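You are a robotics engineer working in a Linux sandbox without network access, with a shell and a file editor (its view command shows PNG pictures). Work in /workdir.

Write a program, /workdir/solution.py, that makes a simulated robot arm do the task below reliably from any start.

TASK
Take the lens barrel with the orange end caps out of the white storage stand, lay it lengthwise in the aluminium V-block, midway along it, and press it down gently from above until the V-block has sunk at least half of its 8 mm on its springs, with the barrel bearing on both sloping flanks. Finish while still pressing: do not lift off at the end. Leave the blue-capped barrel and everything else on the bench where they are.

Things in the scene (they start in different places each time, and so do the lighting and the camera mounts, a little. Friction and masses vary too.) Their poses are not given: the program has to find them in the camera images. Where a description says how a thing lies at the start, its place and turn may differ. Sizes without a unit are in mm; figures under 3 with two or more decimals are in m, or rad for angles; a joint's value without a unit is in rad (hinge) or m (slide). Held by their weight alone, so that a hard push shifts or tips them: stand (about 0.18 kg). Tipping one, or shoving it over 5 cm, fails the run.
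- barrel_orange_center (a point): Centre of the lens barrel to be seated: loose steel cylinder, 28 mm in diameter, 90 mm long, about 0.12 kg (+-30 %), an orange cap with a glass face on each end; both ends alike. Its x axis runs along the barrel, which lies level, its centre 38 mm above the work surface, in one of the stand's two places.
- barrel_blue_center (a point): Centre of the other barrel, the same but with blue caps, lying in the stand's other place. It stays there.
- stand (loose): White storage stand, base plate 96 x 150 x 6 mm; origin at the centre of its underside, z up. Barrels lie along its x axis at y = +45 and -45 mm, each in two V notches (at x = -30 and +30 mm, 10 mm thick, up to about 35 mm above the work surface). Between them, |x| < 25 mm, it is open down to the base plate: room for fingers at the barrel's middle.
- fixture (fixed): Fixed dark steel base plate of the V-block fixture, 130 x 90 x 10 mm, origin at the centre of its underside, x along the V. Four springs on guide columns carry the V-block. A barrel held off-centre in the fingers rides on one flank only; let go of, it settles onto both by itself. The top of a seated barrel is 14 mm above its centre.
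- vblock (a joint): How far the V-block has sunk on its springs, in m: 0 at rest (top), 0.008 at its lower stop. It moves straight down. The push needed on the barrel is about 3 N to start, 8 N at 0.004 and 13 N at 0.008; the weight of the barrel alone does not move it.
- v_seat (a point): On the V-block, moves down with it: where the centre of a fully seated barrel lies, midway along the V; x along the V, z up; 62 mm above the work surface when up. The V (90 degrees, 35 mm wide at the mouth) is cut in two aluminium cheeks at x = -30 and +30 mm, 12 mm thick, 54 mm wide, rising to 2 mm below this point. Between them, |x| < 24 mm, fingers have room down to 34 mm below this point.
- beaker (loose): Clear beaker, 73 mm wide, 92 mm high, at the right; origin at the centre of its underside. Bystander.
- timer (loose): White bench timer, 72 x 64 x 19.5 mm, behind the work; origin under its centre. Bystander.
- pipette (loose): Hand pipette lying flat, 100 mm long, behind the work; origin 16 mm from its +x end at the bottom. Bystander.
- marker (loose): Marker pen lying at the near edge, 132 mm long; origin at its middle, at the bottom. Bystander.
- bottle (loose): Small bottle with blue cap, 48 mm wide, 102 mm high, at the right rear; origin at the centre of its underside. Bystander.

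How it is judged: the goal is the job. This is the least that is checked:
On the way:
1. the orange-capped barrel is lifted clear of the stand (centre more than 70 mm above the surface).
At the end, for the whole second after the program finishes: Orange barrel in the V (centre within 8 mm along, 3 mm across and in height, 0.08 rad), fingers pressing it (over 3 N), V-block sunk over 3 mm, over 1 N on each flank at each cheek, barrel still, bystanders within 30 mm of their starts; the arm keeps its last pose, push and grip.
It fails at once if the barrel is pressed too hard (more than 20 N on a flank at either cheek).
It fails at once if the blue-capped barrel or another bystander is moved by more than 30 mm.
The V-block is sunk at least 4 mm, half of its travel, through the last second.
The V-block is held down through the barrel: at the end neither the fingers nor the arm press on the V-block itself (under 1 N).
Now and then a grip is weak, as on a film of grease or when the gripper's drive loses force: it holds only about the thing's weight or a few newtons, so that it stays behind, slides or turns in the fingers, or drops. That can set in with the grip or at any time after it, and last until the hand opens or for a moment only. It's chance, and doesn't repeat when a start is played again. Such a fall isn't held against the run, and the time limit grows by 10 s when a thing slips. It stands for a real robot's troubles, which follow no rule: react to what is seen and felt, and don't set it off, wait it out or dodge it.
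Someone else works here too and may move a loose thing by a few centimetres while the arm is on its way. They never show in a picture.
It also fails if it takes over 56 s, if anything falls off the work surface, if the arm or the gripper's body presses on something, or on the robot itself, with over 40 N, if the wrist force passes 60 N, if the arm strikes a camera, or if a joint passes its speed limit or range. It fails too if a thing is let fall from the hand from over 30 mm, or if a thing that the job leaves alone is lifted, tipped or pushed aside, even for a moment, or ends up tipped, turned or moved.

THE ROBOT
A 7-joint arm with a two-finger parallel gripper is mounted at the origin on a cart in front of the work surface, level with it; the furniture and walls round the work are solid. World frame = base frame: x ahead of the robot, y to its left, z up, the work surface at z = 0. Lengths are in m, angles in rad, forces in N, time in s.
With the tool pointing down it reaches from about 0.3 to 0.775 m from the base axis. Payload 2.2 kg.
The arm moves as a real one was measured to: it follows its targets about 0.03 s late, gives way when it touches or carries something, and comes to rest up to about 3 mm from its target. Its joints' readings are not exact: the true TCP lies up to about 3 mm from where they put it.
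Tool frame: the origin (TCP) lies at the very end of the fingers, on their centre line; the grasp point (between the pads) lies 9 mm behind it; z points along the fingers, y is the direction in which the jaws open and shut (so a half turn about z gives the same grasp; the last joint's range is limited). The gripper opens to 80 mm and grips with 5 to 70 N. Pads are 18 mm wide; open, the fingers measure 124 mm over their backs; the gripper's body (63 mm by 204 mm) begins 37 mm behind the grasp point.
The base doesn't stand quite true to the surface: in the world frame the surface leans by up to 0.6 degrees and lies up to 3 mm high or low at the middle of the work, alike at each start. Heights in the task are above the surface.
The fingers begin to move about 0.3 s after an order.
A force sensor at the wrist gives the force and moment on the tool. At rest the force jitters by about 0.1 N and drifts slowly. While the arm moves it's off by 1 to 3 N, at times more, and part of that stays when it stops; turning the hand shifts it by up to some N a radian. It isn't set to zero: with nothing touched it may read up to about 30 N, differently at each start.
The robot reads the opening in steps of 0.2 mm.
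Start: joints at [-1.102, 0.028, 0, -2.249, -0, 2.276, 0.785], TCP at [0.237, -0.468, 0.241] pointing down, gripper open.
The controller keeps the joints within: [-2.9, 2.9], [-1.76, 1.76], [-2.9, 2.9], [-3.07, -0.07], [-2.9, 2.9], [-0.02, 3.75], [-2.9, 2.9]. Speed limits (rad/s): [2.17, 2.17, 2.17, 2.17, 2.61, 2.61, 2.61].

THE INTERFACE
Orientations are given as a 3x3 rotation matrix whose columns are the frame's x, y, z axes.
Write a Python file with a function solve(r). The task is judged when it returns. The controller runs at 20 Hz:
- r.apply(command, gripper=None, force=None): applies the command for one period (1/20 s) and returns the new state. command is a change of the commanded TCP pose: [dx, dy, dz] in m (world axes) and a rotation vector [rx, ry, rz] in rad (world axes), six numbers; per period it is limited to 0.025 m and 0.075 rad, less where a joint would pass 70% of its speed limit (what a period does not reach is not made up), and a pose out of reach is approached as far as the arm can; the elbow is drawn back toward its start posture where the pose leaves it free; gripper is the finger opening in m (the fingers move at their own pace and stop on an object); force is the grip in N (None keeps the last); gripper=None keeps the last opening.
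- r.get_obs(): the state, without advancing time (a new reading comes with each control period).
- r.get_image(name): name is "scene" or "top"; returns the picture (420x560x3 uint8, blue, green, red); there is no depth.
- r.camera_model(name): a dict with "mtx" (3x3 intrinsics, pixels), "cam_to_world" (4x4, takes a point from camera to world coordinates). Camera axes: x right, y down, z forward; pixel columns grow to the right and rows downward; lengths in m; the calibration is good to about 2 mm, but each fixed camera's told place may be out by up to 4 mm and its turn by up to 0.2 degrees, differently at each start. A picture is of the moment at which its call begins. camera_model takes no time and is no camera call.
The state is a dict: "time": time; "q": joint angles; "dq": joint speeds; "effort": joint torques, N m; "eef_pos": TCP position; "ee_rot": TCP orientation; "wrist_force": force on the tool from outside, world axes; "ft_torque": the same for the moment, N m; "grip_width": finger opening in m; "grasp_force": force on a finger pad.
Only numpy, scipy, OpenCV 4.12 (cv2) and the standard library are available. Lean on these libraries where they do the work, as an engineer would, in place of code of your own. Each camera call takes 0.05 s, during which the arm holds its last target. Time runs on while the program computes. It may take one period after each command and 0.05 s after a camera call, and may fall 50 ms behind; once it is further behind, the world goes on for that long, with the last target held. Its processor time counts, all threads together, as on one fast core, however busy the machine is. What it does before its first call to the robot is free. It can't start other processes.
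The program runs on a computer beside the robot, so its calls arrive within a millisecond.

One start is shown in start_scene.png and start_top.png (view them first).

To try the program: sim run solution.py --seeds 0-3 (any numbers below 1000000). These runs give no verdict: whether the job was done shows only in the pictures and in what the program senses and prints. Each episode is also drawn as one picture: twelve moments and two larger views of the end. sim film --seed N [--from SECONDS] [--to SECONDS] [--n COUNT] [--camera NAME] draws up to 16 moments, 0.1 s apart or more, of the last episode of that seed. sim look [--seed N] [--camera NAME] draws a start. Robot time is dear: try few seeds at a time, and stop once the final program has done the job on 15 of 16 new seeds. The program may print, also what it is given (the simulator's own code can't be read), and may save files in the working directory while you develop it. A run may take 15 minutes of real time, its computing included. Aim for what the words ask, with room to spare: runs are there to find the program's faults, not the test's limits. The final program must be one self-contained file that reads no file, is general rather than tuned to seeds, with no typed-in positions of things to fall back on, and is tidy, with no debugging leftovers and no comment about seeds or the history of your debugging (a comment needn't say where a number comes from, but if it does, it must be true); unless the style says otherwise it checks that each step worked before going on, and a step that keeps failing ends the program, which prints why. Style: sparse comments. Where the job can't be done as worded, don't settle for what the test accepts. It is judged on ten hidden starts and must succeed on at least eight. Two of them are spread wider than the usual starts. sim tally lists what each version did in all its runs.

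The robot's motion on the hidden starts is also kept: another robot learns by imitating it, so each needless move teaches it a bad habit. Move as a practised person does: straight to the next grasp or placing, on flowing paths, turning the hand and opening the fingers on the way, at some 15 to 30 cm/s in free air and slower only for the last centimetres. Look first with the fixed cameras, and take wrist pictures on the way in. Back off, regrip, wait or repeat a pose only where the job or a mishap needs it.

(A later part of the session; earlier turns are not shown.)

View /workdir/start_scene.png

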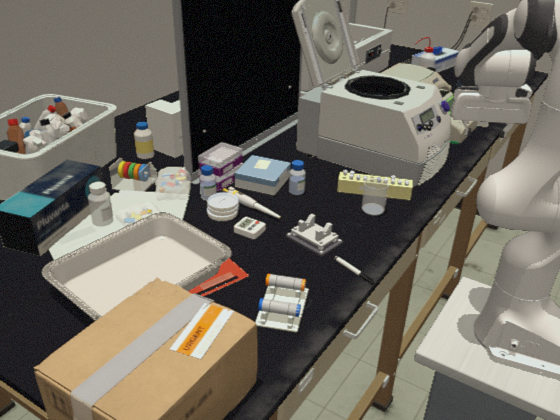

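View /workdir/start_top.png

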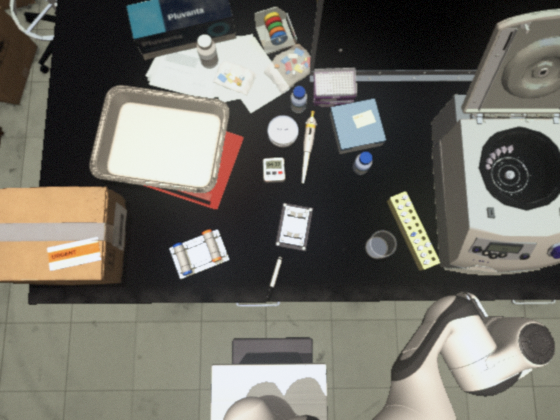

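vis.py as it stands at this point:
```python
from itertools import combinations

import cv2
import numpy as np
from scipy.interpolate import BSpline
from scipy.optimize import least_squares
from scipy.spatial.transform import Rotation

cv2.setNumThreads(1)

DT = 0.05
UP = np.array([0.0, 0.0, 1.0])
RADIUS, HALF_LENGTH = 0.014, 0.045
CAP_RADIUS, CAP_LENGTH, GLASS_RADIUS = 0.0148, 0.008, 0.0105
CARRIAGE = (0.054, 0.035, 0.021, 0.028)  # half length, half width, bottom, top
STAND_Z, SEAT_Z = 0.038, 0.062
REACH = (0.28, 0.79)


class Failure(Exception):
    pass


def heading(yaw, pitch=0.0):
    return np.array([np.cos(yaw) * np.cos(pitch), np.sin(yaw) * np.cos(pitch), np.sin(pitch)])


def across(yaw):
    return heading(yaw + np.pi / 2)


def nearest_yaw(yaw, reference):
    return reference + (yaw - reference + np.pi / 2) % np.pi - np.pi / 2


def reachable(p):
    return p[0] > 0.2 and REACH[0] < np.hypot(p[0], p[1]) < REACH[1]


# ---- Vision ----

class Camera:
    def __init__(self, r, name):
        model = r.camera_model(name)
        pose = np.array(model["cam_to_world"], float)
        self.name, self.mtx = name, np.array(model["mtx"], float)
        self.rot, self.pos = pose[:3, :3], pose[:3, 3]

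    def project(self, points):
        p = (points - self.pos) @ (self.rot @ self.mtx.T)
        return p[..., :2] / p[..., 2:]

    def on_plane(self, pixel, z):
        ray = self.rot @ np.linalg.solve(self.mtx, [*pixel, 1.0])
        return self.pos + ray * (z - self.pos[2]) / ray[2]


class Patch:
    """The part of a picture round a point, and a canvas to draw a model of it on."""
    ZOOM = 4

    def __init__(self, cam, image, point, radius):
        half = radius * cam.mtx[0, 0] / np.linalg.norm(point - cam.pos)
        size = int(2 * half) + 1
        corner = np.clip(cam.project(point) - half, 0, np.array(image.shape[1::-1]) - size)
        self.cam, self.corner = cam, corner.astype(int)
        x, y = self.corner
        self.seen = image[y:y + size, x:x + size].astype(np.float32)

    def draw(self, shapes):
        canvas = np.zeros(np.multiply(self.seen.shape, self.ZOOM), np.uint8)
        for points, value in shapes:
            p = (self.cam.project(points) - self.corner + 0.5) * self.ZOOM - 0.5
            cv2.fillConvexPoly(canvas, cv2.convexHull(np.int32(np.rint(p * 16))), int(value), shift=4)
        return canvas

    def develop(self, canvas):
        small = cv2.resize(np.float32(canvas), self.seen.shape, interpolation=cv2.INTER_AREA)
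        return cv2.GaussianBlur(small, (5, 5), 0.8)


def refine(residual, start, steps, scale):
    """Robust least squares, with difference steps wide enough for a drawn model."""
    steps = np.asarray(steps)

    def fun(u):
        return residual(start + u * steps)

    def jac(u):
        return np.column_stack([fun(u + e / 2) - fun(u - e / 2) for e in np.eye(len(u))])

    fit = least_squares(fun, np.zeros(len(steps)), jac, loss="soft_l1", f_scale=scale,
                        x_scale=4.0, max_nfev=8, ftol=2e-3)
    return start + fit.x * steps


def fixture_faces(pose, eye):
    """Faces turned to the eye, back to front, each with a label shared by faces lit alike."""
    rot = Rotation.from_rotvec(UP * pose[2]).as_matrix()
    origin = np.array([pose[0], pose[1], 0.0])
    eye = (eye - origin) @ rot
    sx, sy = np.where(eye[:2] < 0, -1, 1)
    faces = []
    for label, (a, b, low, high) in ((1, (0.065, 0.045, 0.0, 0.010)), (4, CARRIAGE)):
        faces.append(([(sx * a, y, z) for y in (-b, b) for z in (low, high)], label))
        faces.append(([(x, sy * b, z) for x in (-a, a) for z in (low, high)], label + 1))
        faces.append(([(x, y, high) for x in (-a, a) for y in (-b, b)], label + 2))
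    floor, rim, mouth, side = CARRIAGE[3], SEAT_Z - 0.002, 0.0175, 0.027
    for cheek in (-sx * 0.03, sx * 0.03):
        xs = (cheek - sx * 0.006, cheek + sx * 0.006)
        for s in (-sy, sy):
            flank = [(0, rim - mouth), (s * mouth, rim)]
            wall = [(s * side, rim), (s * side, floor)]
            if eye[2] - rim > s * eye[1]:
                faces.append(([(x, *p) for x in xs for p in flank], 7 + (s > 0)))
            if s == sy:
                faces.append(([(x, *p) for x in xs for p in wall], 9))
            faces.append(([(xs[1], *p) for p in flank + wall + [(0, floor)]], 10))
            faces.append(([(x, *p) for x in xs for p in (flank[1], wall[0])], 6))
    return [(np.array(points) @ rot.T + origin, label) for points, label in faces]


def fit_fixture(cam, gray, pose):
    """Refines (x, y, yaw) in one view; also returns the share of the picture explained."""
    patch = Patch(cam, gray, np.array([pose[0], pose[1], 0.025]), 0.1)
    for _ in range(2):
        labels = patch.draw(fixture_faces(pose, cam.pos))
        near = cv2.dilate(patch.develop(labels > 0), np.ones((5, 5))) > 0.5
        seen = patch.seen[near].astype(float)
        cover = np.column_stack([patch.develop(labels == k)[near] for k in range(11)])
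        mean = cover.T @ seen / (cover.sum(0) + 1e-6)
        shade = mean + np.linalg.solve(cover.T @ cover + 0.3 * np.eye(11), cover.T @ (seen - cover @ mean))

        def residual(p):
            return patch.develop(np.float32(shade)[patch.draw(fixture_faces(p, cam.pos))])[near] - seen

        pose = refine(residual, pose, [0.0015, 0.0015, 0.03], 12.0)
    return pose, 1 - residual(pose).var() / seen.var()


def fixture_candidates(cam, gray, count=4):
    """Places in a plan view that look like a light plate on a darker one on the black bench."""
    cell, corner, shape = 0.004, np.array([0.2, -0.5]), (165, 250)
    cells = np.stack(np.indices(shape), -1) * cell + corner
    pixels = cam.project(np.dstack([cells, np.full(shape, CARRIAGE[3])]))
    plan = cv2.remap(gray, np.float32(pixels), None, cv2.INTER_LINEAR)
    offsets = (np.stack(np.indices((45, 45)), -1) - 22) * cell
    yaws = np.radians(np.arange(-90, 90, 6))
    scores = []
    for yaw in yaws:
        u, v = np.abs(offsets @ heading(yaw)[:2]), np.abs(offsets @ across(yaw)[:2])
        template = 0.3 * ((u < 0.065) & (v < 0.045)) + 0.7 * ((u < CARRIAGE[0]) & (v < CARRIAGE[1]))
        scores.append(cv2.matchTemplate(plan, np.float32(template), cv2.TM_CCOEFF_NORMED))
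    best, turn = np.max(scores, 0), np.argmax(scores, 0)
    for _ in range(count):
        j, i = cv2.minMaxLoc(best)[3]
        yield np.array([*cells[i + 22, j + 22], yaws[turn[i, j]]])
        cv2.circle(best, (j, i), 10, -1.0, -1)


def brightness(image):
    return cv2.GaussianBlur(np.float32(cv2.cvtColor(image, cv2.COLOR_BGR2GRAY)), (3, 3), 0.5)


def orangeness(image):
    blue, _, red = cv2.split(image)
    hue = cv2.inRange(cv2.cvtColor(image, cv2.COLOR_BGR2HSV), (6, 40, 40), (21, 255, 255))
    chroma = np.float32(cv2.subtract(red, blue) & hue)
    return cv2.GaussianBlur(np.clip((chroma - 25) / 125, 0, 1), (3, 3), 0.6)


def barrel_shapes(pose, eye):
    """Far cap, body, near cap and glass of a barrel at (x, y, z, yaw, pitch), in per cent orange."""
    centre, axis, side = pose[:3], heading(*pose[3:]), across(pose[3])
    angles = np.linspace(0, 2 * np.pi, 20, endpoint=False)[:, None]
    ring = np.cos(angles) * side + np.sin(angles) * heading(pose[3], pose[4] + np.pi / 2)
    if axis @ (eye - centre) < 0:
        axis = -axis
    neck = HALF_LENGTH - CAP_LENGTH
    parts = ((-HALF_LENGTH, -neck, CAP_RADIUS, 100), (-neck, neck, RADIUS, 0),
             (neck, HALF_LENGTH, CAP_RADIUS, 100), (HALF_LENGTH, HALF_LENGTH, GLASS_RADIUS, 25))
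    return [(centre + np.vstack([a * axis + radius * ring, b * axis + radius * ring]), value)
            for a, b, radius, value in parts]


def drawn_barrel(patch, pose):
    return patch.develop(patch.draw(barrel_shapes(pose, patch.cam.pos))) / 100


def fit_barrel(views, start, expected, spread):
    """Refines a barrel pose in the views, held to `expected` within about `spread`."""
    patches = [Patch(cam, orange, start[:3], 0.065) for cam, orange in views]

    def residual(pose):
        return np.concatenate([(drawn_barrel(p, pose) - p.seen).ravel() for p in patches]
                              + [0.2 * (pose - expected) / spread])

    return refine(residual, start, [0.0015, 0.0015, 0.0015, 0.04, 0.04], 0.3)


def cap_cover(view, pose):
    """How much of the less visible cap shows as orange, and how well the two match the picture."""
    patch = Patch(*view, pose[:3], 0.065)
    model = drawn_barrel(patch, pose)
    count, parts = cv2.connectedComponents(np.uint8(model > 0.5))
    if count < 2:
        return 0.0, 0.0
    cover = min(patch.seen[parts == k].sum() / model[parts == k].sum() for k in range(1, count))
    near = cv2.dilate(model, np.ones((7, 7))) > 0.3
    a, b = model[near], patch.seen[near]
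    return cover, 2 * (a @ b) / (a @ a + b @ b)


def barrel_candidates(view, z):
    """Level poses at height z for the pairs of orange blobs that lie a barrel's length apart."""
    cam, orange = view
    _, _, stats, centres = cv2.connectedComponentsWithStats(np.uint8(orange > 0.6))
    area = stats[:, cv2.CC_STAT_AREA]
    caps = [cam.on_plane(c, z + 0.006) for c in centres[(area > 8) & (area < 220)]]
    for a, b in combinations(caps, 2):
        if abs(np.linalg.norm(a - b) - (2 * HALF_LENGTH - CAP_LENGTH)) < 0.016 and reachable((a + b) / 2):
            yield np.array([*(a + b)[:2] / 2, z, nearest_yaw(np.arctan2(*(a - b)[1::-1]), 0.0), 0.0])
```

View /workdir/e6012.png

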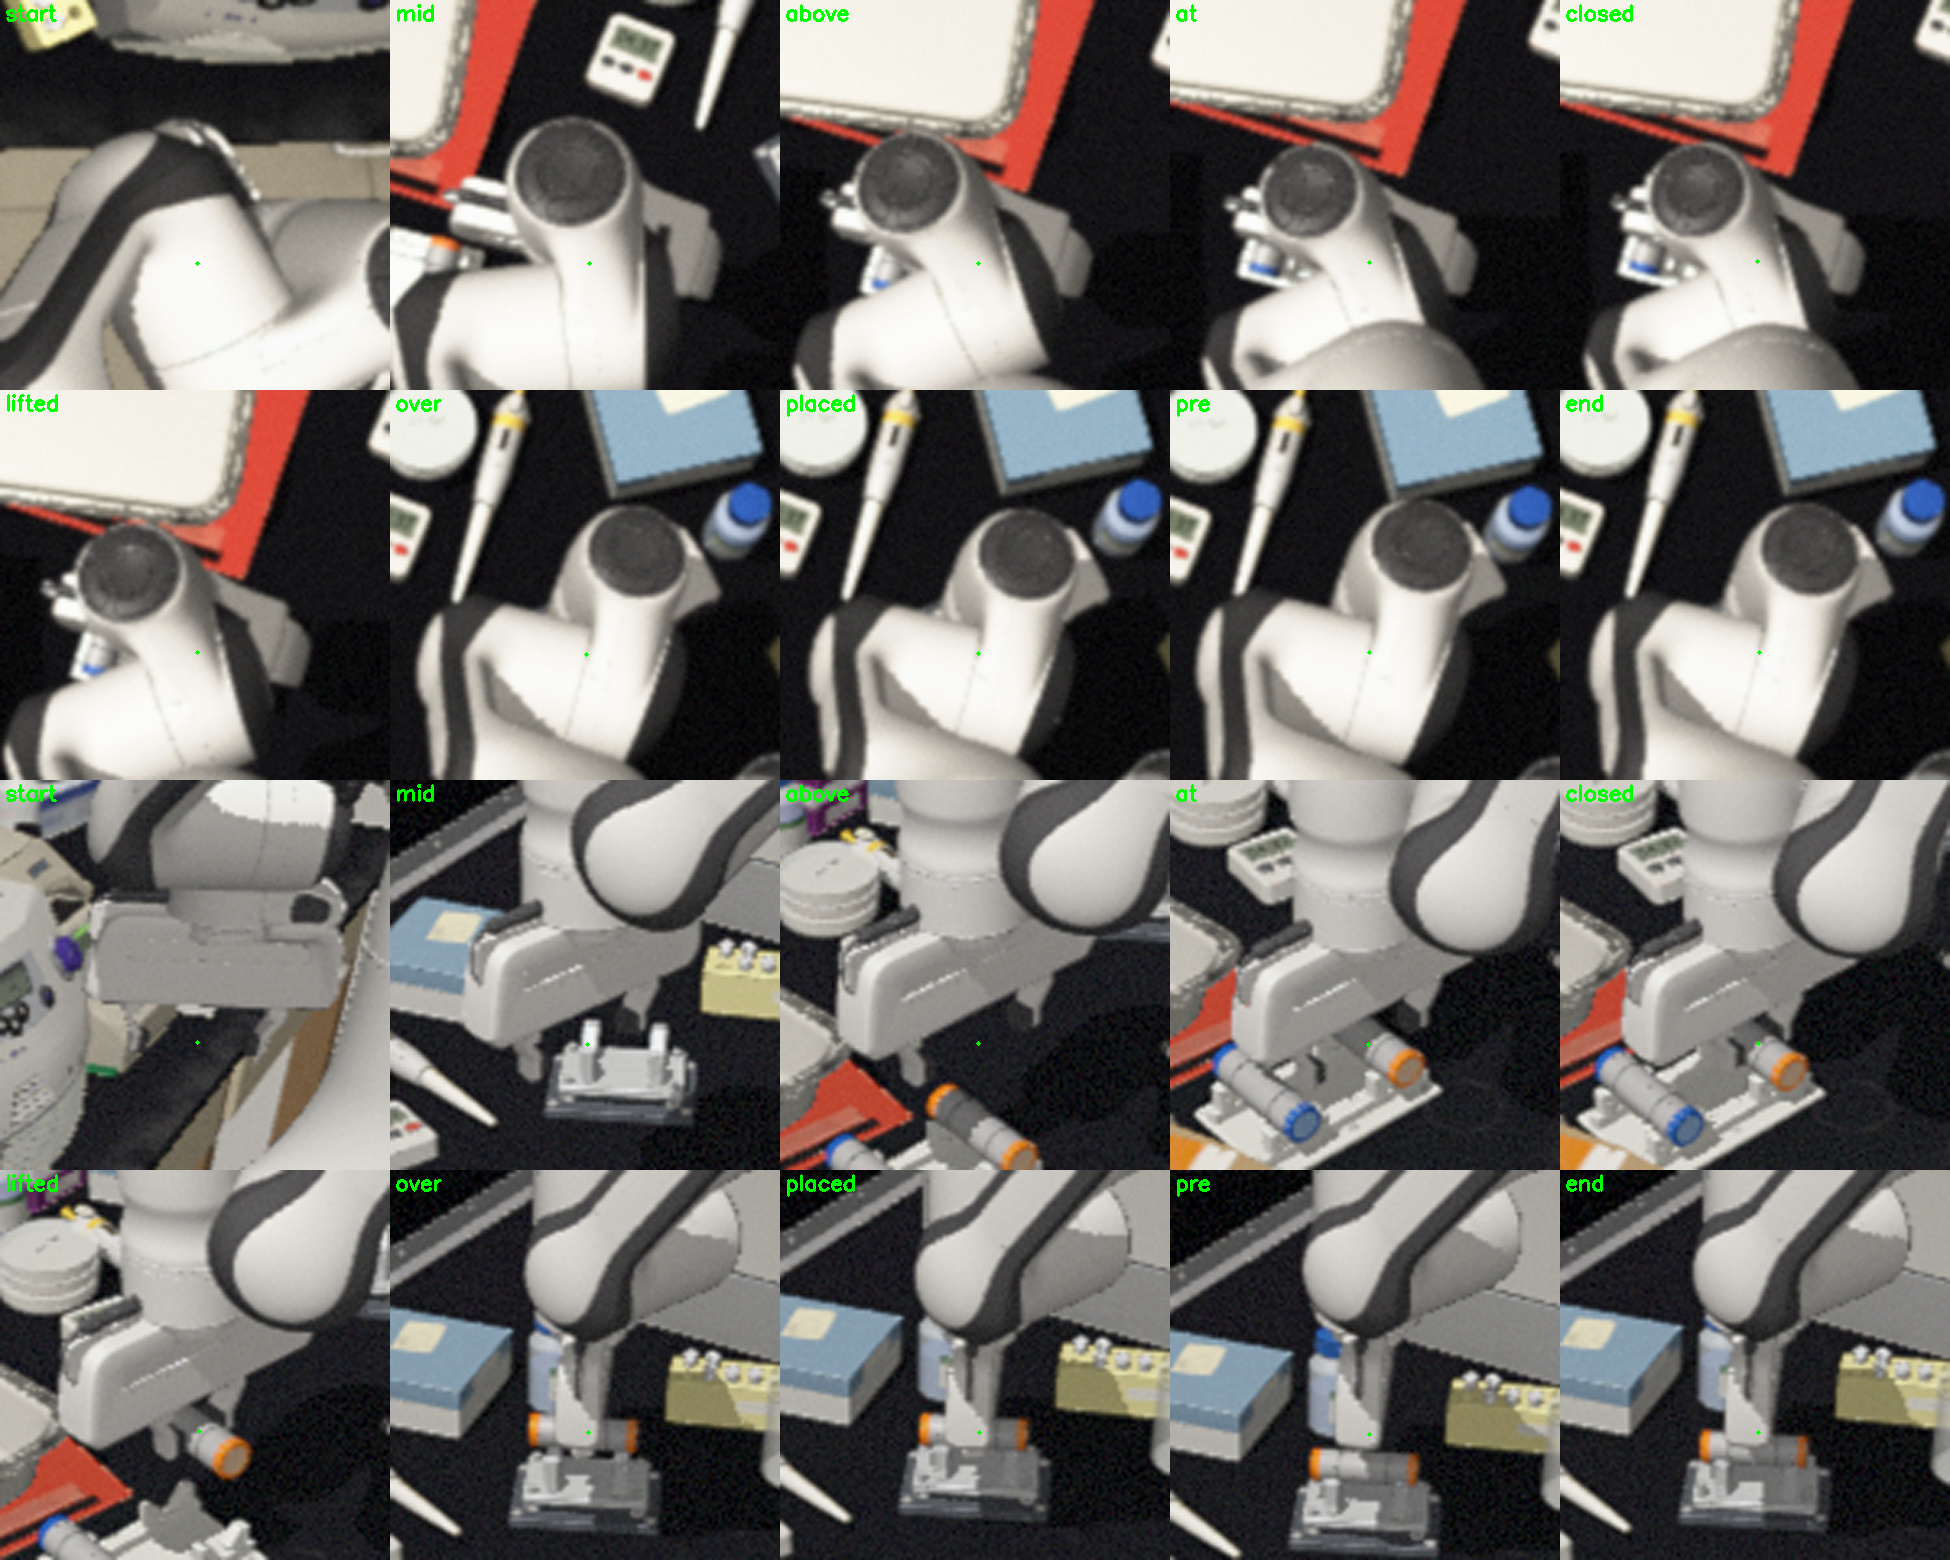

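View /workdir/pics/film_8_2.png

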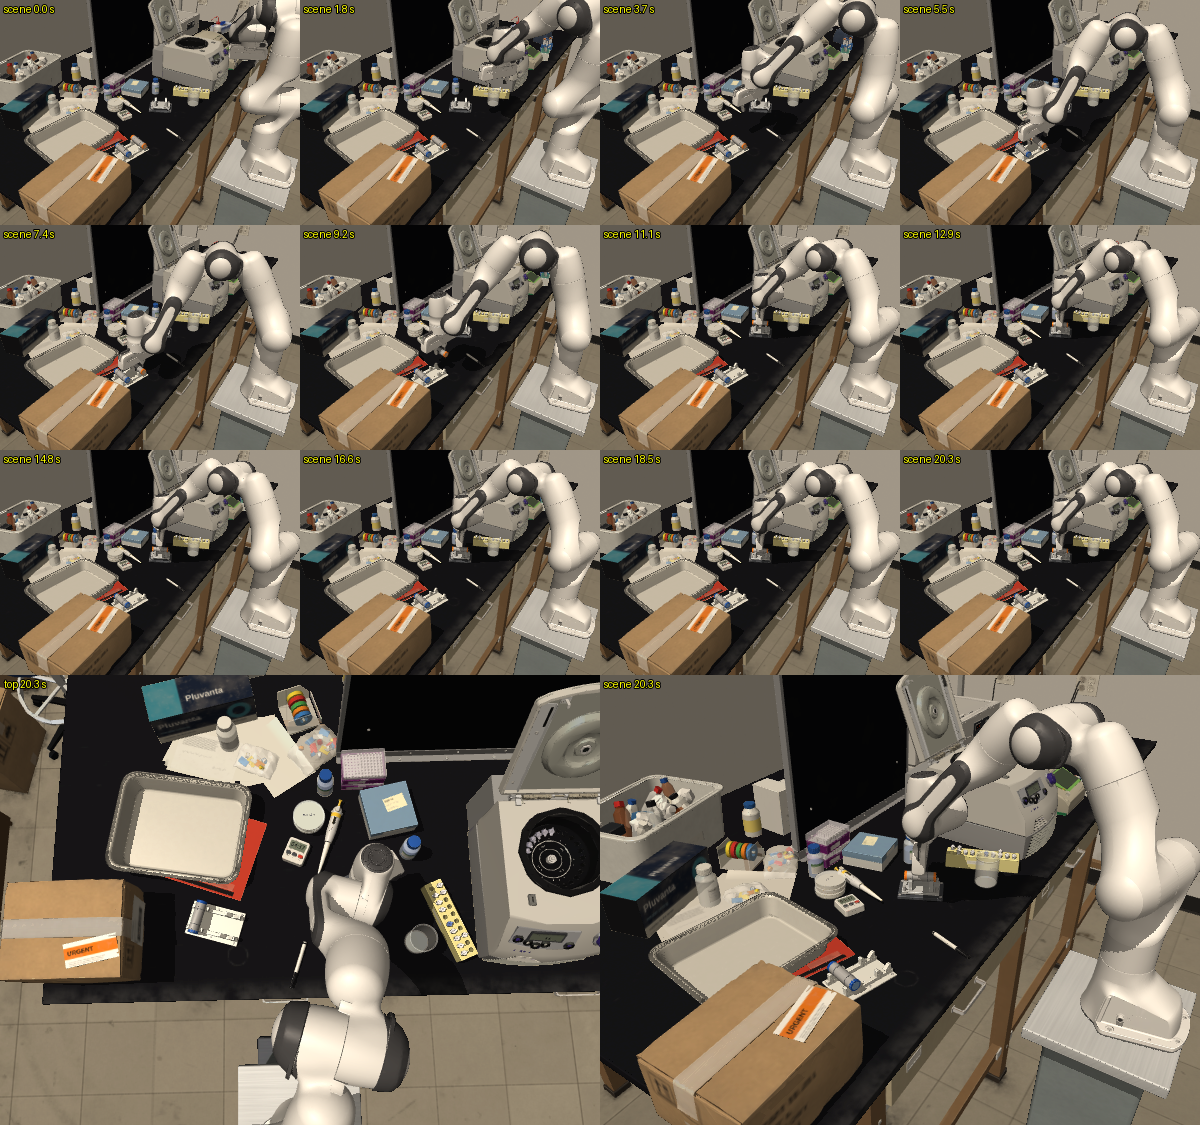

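```bash
cd /workdir; python3 - <<'E'
s=open('vis.py').read()
head=s[:s.index('def orangeness')]
head='"""Seats the orange-capped lens barrel in the V-block and holds it pressed down."""\n'+head
head=head.replace("0.0148, 0.008, 0.0105","0.014, 0.007, 0.0105")
head=head.replace("REACH = (0.28, 0.79)\n","""REACH = (0.28, 0.79)
LYING_LEVEL = np.array([0.05, 0.05, 1e-4, 0.2, 1e-3])  # spreads of x, y, z, yaw, pitch
LYING_ANYHOW = np.array([0.05, 0.05, 0.01, 1.0, 0.1])

SPEED, ACCEL, TURN_RATE = 0.28, 0.8, 1.1
CREEP = 0.025
GRASP_DEPTH = 0.011  # fingertips below the barrel's centre
CARRY_Z = 0.115
OPEN, RELEASED = 0.056, 0.044
GRIP, LIGHT_GRIP = 25.0, 6.0
PRESS_FORCE, PRESS_LIMIT, PRESS_TRAVEL = 9.8, 13.5, 0.0058
ATTEMPTS = 4
""")
head=head.replace("class Failure(Exception):\n    pass\n",'''class Failure(Exception):
    """The job cannot go on."""


class Mishap(Exception):
    """A step went wrong; the barrel has to be found and taken again."""
''')
head=head.replace("""pose[:3, :3], pose[:3, 3]
""","""pose[:3, :3], pose[:3, 3]
        self.blind = None
""")
head=head.replace("""        self.seen = image[y:y + size, x:x + size].astype(np.float32)
""","""        self.window = np.s_[y:y + size, x:x + size]
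        self.seen = image[self.window]
""")
body='''def orangeness(image):
    blue, _, red = cv2.split(image)
    hue = cv2.inRange(cv2.cvtColor(image, cv2.COLOR_BGR2HSV), (7, 40, 40), (21, 255, 255))
    chroma = np.float32(cv2.subtract(red, blue) & hue)
    full = np.maximum(0.85 * cv2.dilate(chroma, np.ones((5, 5))), 90)
    return cv2.GaussianBlur(np.clip((chroma - 20) / (full - 20), 0, 1), (3, 3), 0.6)


def carton_mask(image):
    """Large cardboard-coloured things, which can hide a cap or pass for one."""
    brown = cv2.inRange(cv2.cvtColor(cv2.blur(image, (3, 3)), cv2.COLOR_BGR2HSV), (10, 80, 50), (22, 255, 255))
    brown = cv2.morphologyEx(brown, cv2.MORPH_OPEN, cv2.getStructuringElement(cv2.MORPH_ELLIPSE, (11, 11)))
    mask = np.zeros_like(brown)
    for outline in cv2.findContours(brown, cv2.RETR_EXTERNAL, cv2.CHAIN_APPROX_SIMPLE)[0]:
        hull = cv2.convexHull(outline)
        if cv2.contourArea(outline) > max(1500, 0.5 * cv2.contourArea(hull)):
            cv2.fillConvexPoly(mask, hull, 1)
    return cv2.dilate(mask, np.ones((5, 5))) > 0


def barrel_shapes(pose, eye):
    """Far cap, body, near cap and glass of a barrel at (x, y, z, yaw, pitch), in per cent orange."""
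    centre, axis, side = pose[:3], heading(*pose[3:]), across(pose[3])
    angles = np.linspace(0, 2 * np.pi, 20, endpoint=False)[:, None]
    ring = np.cos(angles) * side + np.sin(angles) * heading(pose[3], pose[4] + np.pi / 2)
    if axis @ (eye - centre) < 0:
        axis = -axis
    neck = HALF_LENGTH - CAP_LENGTH
    parts = ((-HALF_LENGTH, -neck, RADIUS, 100), (-neck, neck, RADIUS, 0),
             (neck, HALF_LENGTH, RADIUS, 100), (HALF_LENGTH, HALF_LENGTH, GLASS_RADIUS, 30))
    return [(centre + np.vstack([a * axis + radius * ring, b * axis + radius * ring]), value)
            for a, b, radius, value in parts]


class View:
    """The orange in one picture, less what the carton and the gripper's body hide."""

    def __init__(self, cam, image, hand):
        self.cam, self.hand = cam, hand
        self.orange = orangeness(image) * ~cam.blind

    def comparison(self, point):
        """What is seen round a point, and a function giving what a barrel there would look like."""
        patch = Patch(self.cam, self.orange, point, 0.065)
        clear = (patch.develop(patch.draw([(self.hand, 1)])) < 0.1) & ~self.cam.blind[patch.window]

        def drawn(pose):
            return patch.develop(patch.draw(barrel_shapes(pose, self.cam.pos))) * clear / 100

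        return patch.seen * clear, drawn

    def match(self, pose):
        """Overlap of the drawn and the seen caps, 0 to 1; low too when little of them is in sight."""
        seen, drawn = self.comparison(pose[:3])
        model = drawn(pose)
        near = cv2.dilate(model, np.ones((7, 7))) > 0.3
        a, b = model[near], seen[near]
        return 2 * (a @ b) / (a @ a + b @ b + 4)

    def candidates(self, z, yaw=None):
        """Level poses at height z from pairs of orange blobs and, given a yaw, from single ones."""
        _, _, stats, centres = cv2.connectedComponentsWithStats(np.uint8(self.orange > 0.6))
        area = stats[:, cv2.CC_STAT_AREA]
        caps = [self.cam.on_plane(c, z + 0.004) for c in centres[(area > 8) & (area < 220)]]
        poses = [[*(a + b)[:2] / 2, z, np.arctan2(*(a - b)[1::-1]), 0.0] for a, b in combinations(caps, 2)
                 if 0.06 < np.linalg.norm(a - b) < 0.1]
        if yaw is not None:
            poses += [[*(cap + end * 0.042 * heading(yaw))[:2], z, yaw, 0.0] for cap in caps for end in (-1, 1)]
        return [np.array(pose) for pose in poses if reachable(pose)]


def fit_barrel(views, start, spread):
    """Refines a barrel pose in the views, loosely held to where it starts."""
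    pairs = [view.comparison(start[:3]) for view in views]

    def residual(pose):
        return np.concatenate([(drawn(pose) - seen).ravel() for seen, drawn in pairs]
                              + [0.2 * (pose - start) / spread])

    return refine(residual, start, [0.0015, 0.0015, 0.0015, 0.04, 0.04], 0.3)


class Eyes:
    """Both cameras. Poses are in the bench frame: the world's, with z = 0 on the work surface."""

    def __init__(self, r):
        self.r = r
        self.cams = self.top, self.scene = Camera(r, "top"), Camera(r, "scene")

    def view(self, cam, image=None):
        obs = self.r.get_obs()
        body = np.array(list(product((-0.034, 0.034), (-0.106, 0.106), (-0.13, -0.041))))
        if image is None:
            image = self.r.get_image(cam.name)
        return View(cam, image, obs["eef_pos"] + body @ obs["ee_rot"].T)

    def survey(self):
        """The seat's pose, the barrel's pose and the height of the surface in the world."""
        for _ in range(3):
            images = [self.r.get_image(cam.name) for cam in self.cams]
            fixture = self.find_fixture([brightness(image) for image in images])
            if fixture is not None:
                break
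        else:
            raise Failure("the V-block cannot be found")
        seat, surface = self.align(*fixture)
        for cam, image in zip(self.cams, images):
            cam.blind = carton_mask(image)
        for _ in range(3):
            views = [self.view(cam, image) for cam, image in zip(self.cams, images)]
            barrel = self.find_barrel(views, [STAND_Z], LYING_LEVEL)
            if barrel is not None:
                return seat, barrel, surface
            images = [None, None]
        raise Failure("the orange-capped barrel cannot be found")

    def find_fixture(self, grays):
        for guess in fixture_candidates(self.top, grays[0]):
            from_top, top_score = fit_fixture(self.top, grays[0], guess)
            from_scene, scene_score = fit_fixture(self.scene, grays[1], from_top)
            if top_score + scene_score > 1.45:
                return from_top, from_scene
        return None

    def align(self, from_top, from_scene):
        """Shifts cameras and surface by the least that makes both views of the fixture agree."""
        effects = np.zeros((2, 2, 7))
        for k, cam in enumerate(self.cams):
            slope = (cam.pos[:2] - from_top[:2]) / cam.pos[2]
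            effects[k][:, 3 * k:3 * k + 3] = np.column_stack([np.eye(2), -slope])
            effects[k][:, 6] = slope
        shift = np.linalg.lstsq(effects[0] - effects[1], (from_scene - from_top)[:2], rcond=None)[0]
        for k, cam in enumerate(self.cams):
            cam.pos = cam.pos + shift[3 * k:3 * k + 3] - shift[6] * UP
        centre = from_top[:2] + effects[0] @ shift
        return np.array([*centre, SEAT_Z, (from_top[2] + from_scene[2]) / 2, 0.0]), shift[6]

    @staticmethod
    def find_barrel(views, heights, spread):
        def score(pose):
            return sum(view.match(pose) for view in views) - pose[2]

        guesses = sorted((pose for z in heights for pose in views[0].candidates(z)), key=score)
        fits = [fit_barrel(views, guess, spread) for guess in guesses[-2:]]
        return max((pose for pose in fits if views[0].match(pose) > 0.65), key=score, default=None)

    def glance(self, expected):
        """The barrel lying level at or near a pose, by the scene camera alone; None if not seen."""
        view = self.view(self.scene)
        guesses = [expected]
        if view.match(expected) < 0.75:
            guesses += [pose for pose in view.candidates(expected[2], expected[3])
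                        if np.linalg.norm((pose - expected)[:2]) < 0.08]
        fits = [fit_barrel([view], guess, LYING_LEVEL) for guess in sorted(guesses, key=view.match)[-2:]]
        pose = max(fits, key=view.match)
        pose[3] = nearest_yaw(pose[3], expected[3])
        return pose if view.match(pose) > 0.7 else None

    def find_at_rest(self):
        """The barrel wherever it lies, once it has stopped rolling."""
        last, deadline = None, self.r.get_obs()["time"] + 8.0
        while self.r.get_obs()["time"] < deadline:
            views = [self.view(cam) for cam in self.cams]
            pose = self.find_barrel(views, np.linspace(RADIUS, SEAT_Z, 7), LYING_ANYHOW)
            if pose is not None and last is not None and np.linalg.norm((pose - last)[:2]) < 0.001:
                return pose
            last = pose
            for _ in range(4):
                self.r.apply(np.zeros(6))
        raise Failure("the barrel is not to be seen lying still within reach")


# ---- Motion ----

class Arm:
    """Tracks the commanded pose. `offset` takes bench coordinates to the arm's own."""

    def __init__(self, r, surface):
        self.r, self.obs = r, r.get_obs()
        self.offset = surface * UP
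        self.pos = np.array(self.obs["eef_pos"])
        self.angles = np.array([np.arctan2(*self.obs["ee_rot"][1::-1, 0]), 0.0])
        self.rot = Rotation.from_matrix(self.obs["ee_rot"])
        self.velocity = np.zeros(3)
        self.opening, self.grip = OPEN, GRIP
        self.readings = deque([self.obs["wrist_force"]], maxlen=5)
        self.zero = self.readings[0]

    @property
    def force(self):
        return self.obs["wrist_force"] - self.zero

    @property
    def tcp(self):
        return np.array(self.obs["eef_pos"])

    def tare(self):
        self.zero = np.mean(self.readings, 0)

    def step(self, move=(0.0, 0.0, 0.0)):
        rot = Rotation.from_euler("xyz", [np.pi, -self.angles[1], self.angles[0]])
        self.obs = self.r.apply(np.r_[move, (rot * self.rot.inv()).as_rotvec()], self.opening, self.grip)
        self.pos, self.rot, self.velocity = self.pos + move, rot, np.divide(move, DT)
        self.readings.append(self.obs["wrist_force"])

    def brake(self):
        for share in (0.7, 0.5, 0.0):
            self.step(self.velocity * DT * share)

    def give_way(self, direction, gain=0.0005, deadband=0.3):
        """The move along a direction that eases the force felt along it."""
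        push = self.force @ direction
        return direction * np.clip(gain * (push - np.clip(push, -deadband, deadband)), -0.001, 0.001)

    def travel(self, points, angles=None, end_speed=0.0, straight=0.03):
        """Follows a spline steered by the points, yielding the distance left after each period.

        The hand has finished turning `straight` before the end."""
        speed = np.linalg.norm(self.velocity)
        lead = [self.pos + self.velocity * 0.06] if speed > 2 * CREEP else []
        control = np.array([self.pos, *lead, *points])
        degree = min(2, len(control) - 1)
        knots = np.r_[[0] * degree, np.linspace(0, 1, len(control) - degree + 1), [1] * degree]
        path = BSpline(knots, control, degree)(np.linspace(0, 1, 200))
        chords = np.diff(path, axis=0)
        gaps = np.linalg.norm(chords, axis=1) + 1e-9
        s = np.r_[0, np.cumsum(gaps)]
        bend = np.linalg.norm(np.diff(chords / gaps[:, None], axis=0), axis=1) / gaps[1:]

        start = self.angles
        turn = np.zeros(2) if angles is None else angles - start
        turning = max(s[-1] - straight, s[-1] / 2)
        limit = np.minimum(SPEED, np.sqrt(1.5 * ACCEL / (np.pad(bend, 1) + 1e-6)))
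        limit[s < turning] = limit[s < turning].clip(0, TURN_RATE * turning / (1.5 * np.linalg.norm(turn) + 1e-6))
        limit[0], limit[-1] = min(speed, limit[0]), end_speed
        v = np.sqrt(np.min(limit ** 2 + 2 * ACCEL * np.abs(s[:, None] - s), axis=1))
        t = np.r_[0, np.cumsum(2 * gaps / (v[1:] + v[:-1]))]

        for done in np.interp(np.linspace(0, t[-1], int(t[-1] / DT) + 2)[1:], t, s):
            u = min(done / turning, 1.0)
            self.angles = start + turn * u * u * (3 - 2 * u)
            self.step(np.array([np.interp(done, s, axis) for axis in path.T]) - self.pos)
            yield s[-1] - done

    def go(self, points, angles=None):
        for _ in self.travel(points, angles):
            pass

    def open_to(self, opening):
        self.opening, self.grip = opening, GRIP
        for _ in range(30):
            if self.obs["grip_width"] > opening - 0.008:
                return
            self.step()
        raise Failure("the fingers do not open")

    def check_hold(self):
        if abs(self.obs["grip_width"] - 2 * RADIUS) > 0.004:
            raise Mishap("the barrel is not in the fingers")


def at_height(point, z):
    return np.array([point[0], point[1], z])


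# ---- The job ----

class Job:
    def __init__(self, r):
        self.eyes = Eyes(r)
        self.seat, self.barrel, surface = self.eyes.survey()
        self.arm = Arm(r, surface)

    def grasp_pose(self):
        point = at_height(self.barrel, max(self.barrel[2] - GRASP_DEPTH, 0.005)) + self.arm.offset
        bearing = np.arctan2(point[1], point[0])
        yaw = nearest_yaw(self.barrel[3], bearing + np.clip(self.seat[3] - bearing, -0.4, 0.8))
        pitch = self.barrel[4] * np.cos(yaw - self.barrel[3])
        return point, np.array([yaw, np.clip(pitch, -0.5, 0.5) if abs(pitch) > 0.08 else 0.0])

    def reach(self):
        """Brings the open fingers round the barrel, looking once more on the way down."""
        arm = self.arm
        arm.opening = OPEN
        point, angles = self.grasp_pose()
        height = np.clip(arm.pos[2] - point[2], 0.06, 0.15)
        path = arm.travel([point + height * UP, point + 0.04 * UP, point], angles, straight=height / 2)
        if height > 0.11:
            for left in path:
                if left < 0.1:
                    break
            arm.tare()
            if self.barrel_moved(0.004):
                point, angles = self.grasp_pose()
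                path = arm.travel([point + 0.065 * UP, point + 0.03 * UP, point], angles, straight=0.04)
        else:
            arm.tare()
        for left in path:
            if arm.force[2] > 7.0:
                arm.step(arm.tcp - arm.pos + 0.001 * UP)
                if left > 0.008:
                    raise Mishap("the fingers met something on the way down")
                break

    def barrel_moved(self, tolerance):
        seen = self.eyes.glance(self.barrel)
        if seen is None:
            raise Mishap("the barrel is no longer where it was")
        change = seen - self.barrel
        if np.linalg.norm(change[:2]) < tolerance and abs(change[3]) < 0.08:
            return False
        self.barrel = seen
        return True

    def grasp(self):
        """Closes gently, centring the hand on the barrel so that the stand is not dragged along."""
        arm = self.arm
        side, start = across(arm.angles[0]), arm.pos
        for k in range(45):
            arm.opening = 0.042 - 0.0014 * k if k < 12 else 0.0
            if k <= 7:
                arm.tare()
            arm.step(arm.give_way(side, gain=0.0008) * (k > 7))
            if k > 18 and (arm.obs["grasp_force"] > GRIP / 2 or k > 23):
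                break
        arm.check_hold()
        arm.offset = arm.offset + arm.pos - start

    def carry(self):
        arm = self.arm
        goal = self.seat[:3] + arm.offset + (0.012 - GRASP_DEPTH) * UP
        way = [at_height(arm.pos, CARRY_Z), at_height(goal, CARRY_Z)]
        span = way[1] - way[0]
        corner = span * min(0.06 / (np.linalg.norm(span) + 1e-9), 0.3)
        points = [arm.pos + 0.01 * UP, way[0], way[0] + corner, way[1] - corner, way[1], goal]
        for _ in arm.travel(points, self.seat[3:], end_speed=CREEP):
            arm.check_hold()

    def lay(self):
        """Lowers the barrel, letting the flanks steer it to the bottom of the V, and lets go."""
        arm = self.arm
        side = across(self.seat[3])
        floor = self.seat[2] + arm.offset[2] - GRASP_DEPTH - 0.014
        for _ in range(4):
            arm.step(-CREEP * DT * UP * 0.8)
        arm.tare()
        settled = 0
        for _ in range(60):
            arm.check_hold()
            if arm.tcp[2] < floor:
                raise Failure("the V-block is not felt where it was seen")
            arm.step(arm.give_way(side) - UP * np.clip(0.0004 * (3.5 - arm.force[2]), -0.001, CREEP * DT))
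            settled = settled + 1 if arm.force[2] > 2.7 and abs(arm.force @ side) < 0.7 else 0
            if settled == 3:
                break
        self.barrel = self.seat
        arm.open_to(RELEASED)

    def rise_and_check(self):
        """Lifts the fingers just over the barrel, shuts them and sees that it lies in the seat."""
        arm = self.arm
        for left in arm.travel([arm.pos + (GRASP_DEPTH + RADIUS + 0.012) * UP]):
            if left < 0.03:
                arm.opening = 0.0
        seen = self.eyes.glance(self.seat)
        if seen is None:
            raise Mishap("the barrel does not lie in the V")
        error = seen - self.seat
        if abs(error[:3] @ across(self.seat[3])) > 0.007 or abs(error[3]) > 0.12:
            raise Mishap("the barrel lies askew")
        if abs(error[:3] @ heading(self.seat[3])) > 0.005:
            raise Mishap("the barrel is not midway along the V")
        for _ in range(30):
            if arm.obs["grip_width"] < 0.01:
                return
            arm.step()
        raise Mishap("the fingers do not shut")

    def press(self):
        """Presses on top of the barrel until both force and travel say the V-block is well down."""
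        arm = self.arm
        arm.tare()
        along, side = heading(self.seat[3]), across(self.seat[3])
        floor = arm.pos[2] - 0.032
        target, touch, steady = PRESS_FORCE, arm.tcp[2], 0
        for _ in range(120):
            down = np.clip(0.0004 * (target - arm.force[2]), -0.001, CREEP * DT)
            arm.step((arm.give_way(along, 0.0003) + arm.give_way(side, 0.0003)) * (arm.force[2] > 2.0) - down * UP)
            if arm.force[2] < 2.0:
                touch = arm.tcp[2]
            sunk = touch - arm.tcp[2]
            if arm.tcp[2] < floor or sunk > 0.011:
                raise Mishap("the fingertips slid off the barrel")
            steady = steady + 1 if abs(arm.force[2] - target) < 0.5 else 0
            if steady and sunk < PRESS_TRAVEL:
                target, steady = target + 0.3, 0
                if target > PRESS_LIMIT:
                    break
            if steady == 5:
                print(f"Pressing with {arm.force[2]:.1f} N; the V-block is down about {sunk * 1e3:.1f} mm.")
                return
        raise Mishap("the V-block does not sink as it should")

    def recover(self):
        arm = self.arm
        arm.brake()
        arm.opening = OPEN
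        arm.go([at_height(arm.pos, max(arm.pos[2], self.barrel[2] + 0.075))])
        seen = self.eyes.glance(self.barrel)
        if seen is None or abs((seen - self.barrel)[:3] @ across(seen[3])) > 0.005:
            bearing = np.arctan2(arm.pos[1], arm.pos[0]) - 0.7
            arm.go([at_height(arm.pos, 0.2), 0.36 * heading(bearing) + 0.22 * UP])
            seen = self.eyes.find_at_rest()
        self.barrel = seen
        arm.open_to(OPEN)

    def run(self):
        for attempt in range(ATTEMPTS):
            if attempt:
                self.recover()
            try:
                self.reach()
                self.grasp()
                self.carry()
                self.lay()
                self.rise_and_check()
                self.press()
                return
            except Mishap as mishap:
                print(f"Attempt {attempt + 1}: {mishap}.")
        raise Failure(f"{ATTEMPTS} attempts went wrong")


def solve(r):
    try:
        Job(r).run()
    except Failure as failure:
        print(f"Stopped: {failure}.")
'''
head=head.replace("from itertools import combinations","from collections import deque\nfrom itertools import combinations, product").replace("CAP_RADIUS, CAP_LENGTH, GLASS_RADIUS = 0.014, ","CAP_LENGTH, GLASS_RADIUS = ")
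open('solution.py','w').write(head+body)
E
cat > dbg_tail.py <<'E'

import pickle
_solve=solve
def solve(r):
    np.set_printoptions(precision=1,suppress=True,linewidth=200)
    L=dict(log=[],pics=[],tag='',top_m=r.camera_model('top'),scene_m=r.camera_model('scene'))
    class W:
        get_obs=staticmethod(r.get_obs);camera_model=staticmethod(r.camera_model)
        def apply(s,c,*a):
            o=r.apply(c,*a);L['log'].append((L['tag'],np.array(c),o));return o
        def get_image(s,n):
            o=r.get_obs();im=r.get_image(n);L['pics'].append((L['tag'],n,o,im));return im
    def wrap(n):
        f=getattr(Job,n)
        def g(s,*a):
            L['tag']=n;L['seat']=s.seat
            if n=='reach':print('barrel',s.barrel*1e3,'seat',s.seat*1e3)
            x=f(s,*a);A=s.arm
            if n=='grasp':print(' grasp t%.1f'%A.obs['time'],'off',A.offset*1e3,'F',A.force,'gf %.1f'%A.obs['grasp_force'])
            if n in('lay','press'):d=A.pos-s.seat[:3]-A.offset;print(' ',n,'t%.1f'%A.obs['time'],'al/ac',np.array([d@heading(s.seat[3]),d@across(s.seat[3])])*1e3,'z %.1f'%(A.tcp[2]*1e3),'F',A.force)
            return x
        setattr(Job,n,g)
    for n in('reach','grasp','carry','lay','rise_and_check','press','recover'):wrap(n)
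    gl=Eyes.glance;vw=Eyes.view
    def view(s,*a): s.last=vw(s,*a);return s.last
    def glance(s,e,*a):
        p=gl(s,e,*a)
        print('  glance',L['tag'],None if p is None else (np.array([(p-e)[:3]@heading(e[3]),(p-e)[:3]@across(e[3]),(p-e)[3]])*1e3,round(float(s.last.match(p)),2)));return p
    Eyes.glance=glance;Eyes.view=view
    w=W()
    try:_solve(w)
    finally:
        L['tag']='end';w.get_image('top');w.get_image('scene')
        k='r%d'%(L['top_m']['cam_to_world'][0][3]*1e6);print(k);pickle.dump(L,open('data/%s.pkl'%k,'wb'))
E
cat solution.py dbg_tail.py > dbg.py; sim run dbg.py --seeds 0-7
```

```text
seed 0: ran (17.61 s, 0.06 s of it while the program computed)
  peaks (forces smoothed over 0.04 s; joint_speed as a share of its limit): {'wrist_N': 9.39, 'joint_speed': 0.38}
  printed:
    barrel [ 466.7  224.6   34.4 -233.7    0.6] seat [ 593.9 -110.6   62.   -89.5    0. ]
      glance reach (array([-0.8,  0.3,  2.1]), 0.95)
     grasp t4.8 off [ 0.   0.2 -1.1] F [-0.2  0.1 -0.1] gf 25.0
      lay t8.4 al/ac [-0.   1.5] z 46.9 F [ 0.1 -0.5  1. ]
      glance rise_and_check (array([-6.7,  3.4,  4.5]), 0.91)
    Attempt 1: the barrel is not midway along the V.
      glance recover (array([-6.3,  3.1,  3.1]), 0.93)
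    barrel [ 587.9 -106.9   62.   -86.4    0.5] seat [ 593.9 -110.6   62.   -89.5    0. ]
     grasp t11.6 off [-0.  -0.8 -1.1] F [-0.1 -0.6 -0.2] gf 25.0
      lay t14.1 al/ac [0. 3.] z 48.3 F [-0.2  0.1  1.3]
      glance rise_and_check (array([-1.7,  4.3,  3.1]), 0.92)
    Pressing with 9.5 N; the V-block is down about 7.4 mm.
      press t16.2 al/ac [-2.8  2.9] z 67.2 F [-0.5 -0.2  9.5]
    r311891
seed 1: ran (11.75 s, 0.05 s of it while the program computed)
  peaks (forces smoothed over 0.04 s; joint_speed as a share of its limit): {'wrist_N': 9.41, 'joint_speed': 0.4}
  printed:
    barrel [437.8 223.8  38.  -74.4   0.7] seat [ 644.8 -111.1   62.   124.8    0. ]
      glance reach (array([-0.2,  0.2, -1.7]), 0.95)
     grasp t4.7 off [-0.3 -4.1 -1. ] F [ 0.  -0.3 -0.1] gf 25.0
      lay t8.2 al/ac [-0.  -0.7] z 51.4 F [ 0.1 -0.   1.4]
      glance rise_and_check (array([-1.7, -0.3, 10.4]), 0.93)
    Pressing with 9.6 N; the V-block is down about 6.5 mm.
      press t10.3 al/ac [-2.5 -0.1] z 67.8 F [-0.4  0.   9.6]
    r314168
seed 2: ran (11.76 s, 0.06 s of it while the program computed)
  peaks (forces smoothed over 0.04 s; joint_speed as a share of its limit): {'wrist_N': 9.77, 'joint_speed': 0.46}
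  printed:
    barrel [ 514.9  176.    35.9 -278.9    0.7] seat [ 604.2 -181.9   62.   451.8    0. ]
      glance reach (array([-1.1,  0.3,  2.2]), 0.95)
     grasp t4.7 off [-0.6 -2.1 -3. ] F [ 0.3 -0.2  0.2] gf 25.0
      lay t8.2 al/ac [0.  1.8] z 47.2 F [-0.4 -0.1  1.3]
      glance rise_and_check (array([-2.6,  0.5, -4.9]), 0.9)
    Pressing with 9.6 N; the V-block is down about 7.6 mm.
      press t10.4 al/ac [-2.   3.4] z 66.8 F [-0.1 -0.   9.6]
    r298436
seed 3: ran (10.96 s, 0.06 s of it while the program computed)
  peaks (forces smoothed over 0.04 s; joint_speed as a share of its limit): {'wrist_N': 9.39, 'joint_speed': 0.38}
  printed:
    barrel [494.4 153.1  38.  512.4   0.3] seat [ 454.3  -39.    62.  -218.4    0. ]
      glance reach (array([ 0.2,  0.7, -3. ]), 0.95)
     grasp t4.5 off [-1.   1.8 -0.8] F [-0.2  0.1  0.4] gf 25.0
      lay t7.4 al/ac [0.  1.1] z 49.3 F [-0.3  0.2  1.4]
      glance rise_and_check (array([-1. ,  2.7, 44.9]), 0.94)
    Pressing with 9.8 N; the V-block is down about 7.0 mm.
      press t9.6 al/ac [-3.   0.9] z 65.1 F [-0.3 -0.4  9.8]
    r313963
seed 4: ran (12.46 s, 0.06 s of it while the program computed)
  peaks (forces smoothed over 0.04 s; joint_speed as a share of its limit): {'wrist_N': 9.89, 'joint_speed': 0.39}
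  printed:
    barrel [439.8 246.7  37.7 162.4   0.5] seat [ 631.5 -205.1   62.   241.2    0. ]
      glance reach (array([ -1.6,   1.7, -12.3]), 0.94)
     grasp t4.8 off [ 0.   0.  -0.2] F [ 0.1 -0.3  0.3] gf 25.0
      lay t8.7 al/ac [ 0.  -1.6] z 52.2 F [ 0.2 -0.3  1.2]
      glance rise_and_check (array([-1.9, -3.7,  3. ]), 0.89)
    Pressing with 9.9 N; the V-block is down about 7.8 mm.
      press t11.1 al/ac [-2.4 -0. ] z 67.3 F [-0.5  0.4  9.9]
    r315972
seed 5: ran (12.45 s, 0.05 s of it while the program computed)
  peaks (forces smoothed over 0.04 s; joint_speed as a share of its limit): {'wrist_N': 9.44, 'joint_speed': 0.36}
  printed:
    barrel [ 462.3  276.    37.5 -116.2    0.4] seat [ 659.7 -169.8   62.  -105.     0. ]
      glance reach (array([-1.4,  1.3,  6.8]), 0.94)
     grasp t4.9 off [-0.  -0.3 -0.1] F [ 0.3  0.  -0.3] gf 25.0
      lay t8.8 al/ac [-0.   0.2] z 52.1 F [0.2 0.5 1.5]
      glance rise_and_check (array([-0.4, -1.8,  8.3]), 0.89)
    Pressing with 9.8 N; the V-block is down about 7.0 mm.
      press t11.1 al/ac [-2.5  0.6] z 68.0 F [-0.1  0.1  9.8]
    r289486
seed 6: ran (12.3 s, 0.05 s of it while the program computed)
  peaks (forces smoothed over 0.04 s; joint_speed as a share of its limit): {'wrist_N': 9.17, 'joint_speed': 0.41}
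  printed:
    barrel [411.8 267.   38.  433.5   0.5] seat [ 518.6 -190.    62.  -452.1    0. ]
      glance reach (array([ 0.2,  0.9, -6.8]), 0.94)
     grasp t4.8 off [-0.1  0.2 -0.4] F [-0.2  0.3  0.1] gf 25.0
      lay t8.7 al/ac [-0.  -0.8] z 52.1 F [-0.1  0.3  2.2]
      glance rise_and_check (array([-0.8,  1. , 19.5]), 0.9)
    Pressing with 9.8 N; the V-block is down about 7.3 mm.
      press t10.9 al/ac [-3.2 -0.9] z 66.4 F [-0.3 -0.2  9.8]
    r298155
seed 7: ran (10.66 s, 0.06 s of it while the program computed)
  peaks (forces smoothed over 0.04 s; joint_speed as a share of its limit): {'wrist_N': 9.61, 'joint_speed': 0.54}
  printed:
    barrel [447.   91.4  36.6 -24.    0.8] seat [535.8 -55.7  62.  493.9   0. ]
      glance reach (array([-1.5,  2.8,  2.1]), 0.93)
     grasp t4.3 off [-0.  -0.7 -1. ] F [ 0.  -0.  -0.2] gf 25.0
      lay t7.2 al/ac [-0.   1.6] z 48.8 F [ 0.3 -0.   1.4]
      glance rise_and_check (array([-1.5,  2.6, -3.9]), 0.89)
    Pressing with 9.4 N; the V-block is down about 6.7 mm.
      press t9.3 al/ac [-2.4  3.2] z 66.2 F [-0.4 -0.   9.4]
    r316027
seed 0 drawn, picture: /workdir/pics/film_16_0.png
seed 1 drawn, picture: /workdir/pics/film_16_1.png
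seed 2 drawn, picture: /workdir/pics/film_16_2.png
seed 3 drawn, picture: /workdir/pics/film_16_3.png
seed 4 drawn, picture: /workdir/pics/film_16_4.png
seed 5 drawn, picture: /workdir/pics/film_16_5.png
seed 6 drawn, picture: /workdir/pics/film_16_6.png
seed 7 drawn, picture: /workdir/pics/film_16_7.png
8 run
```

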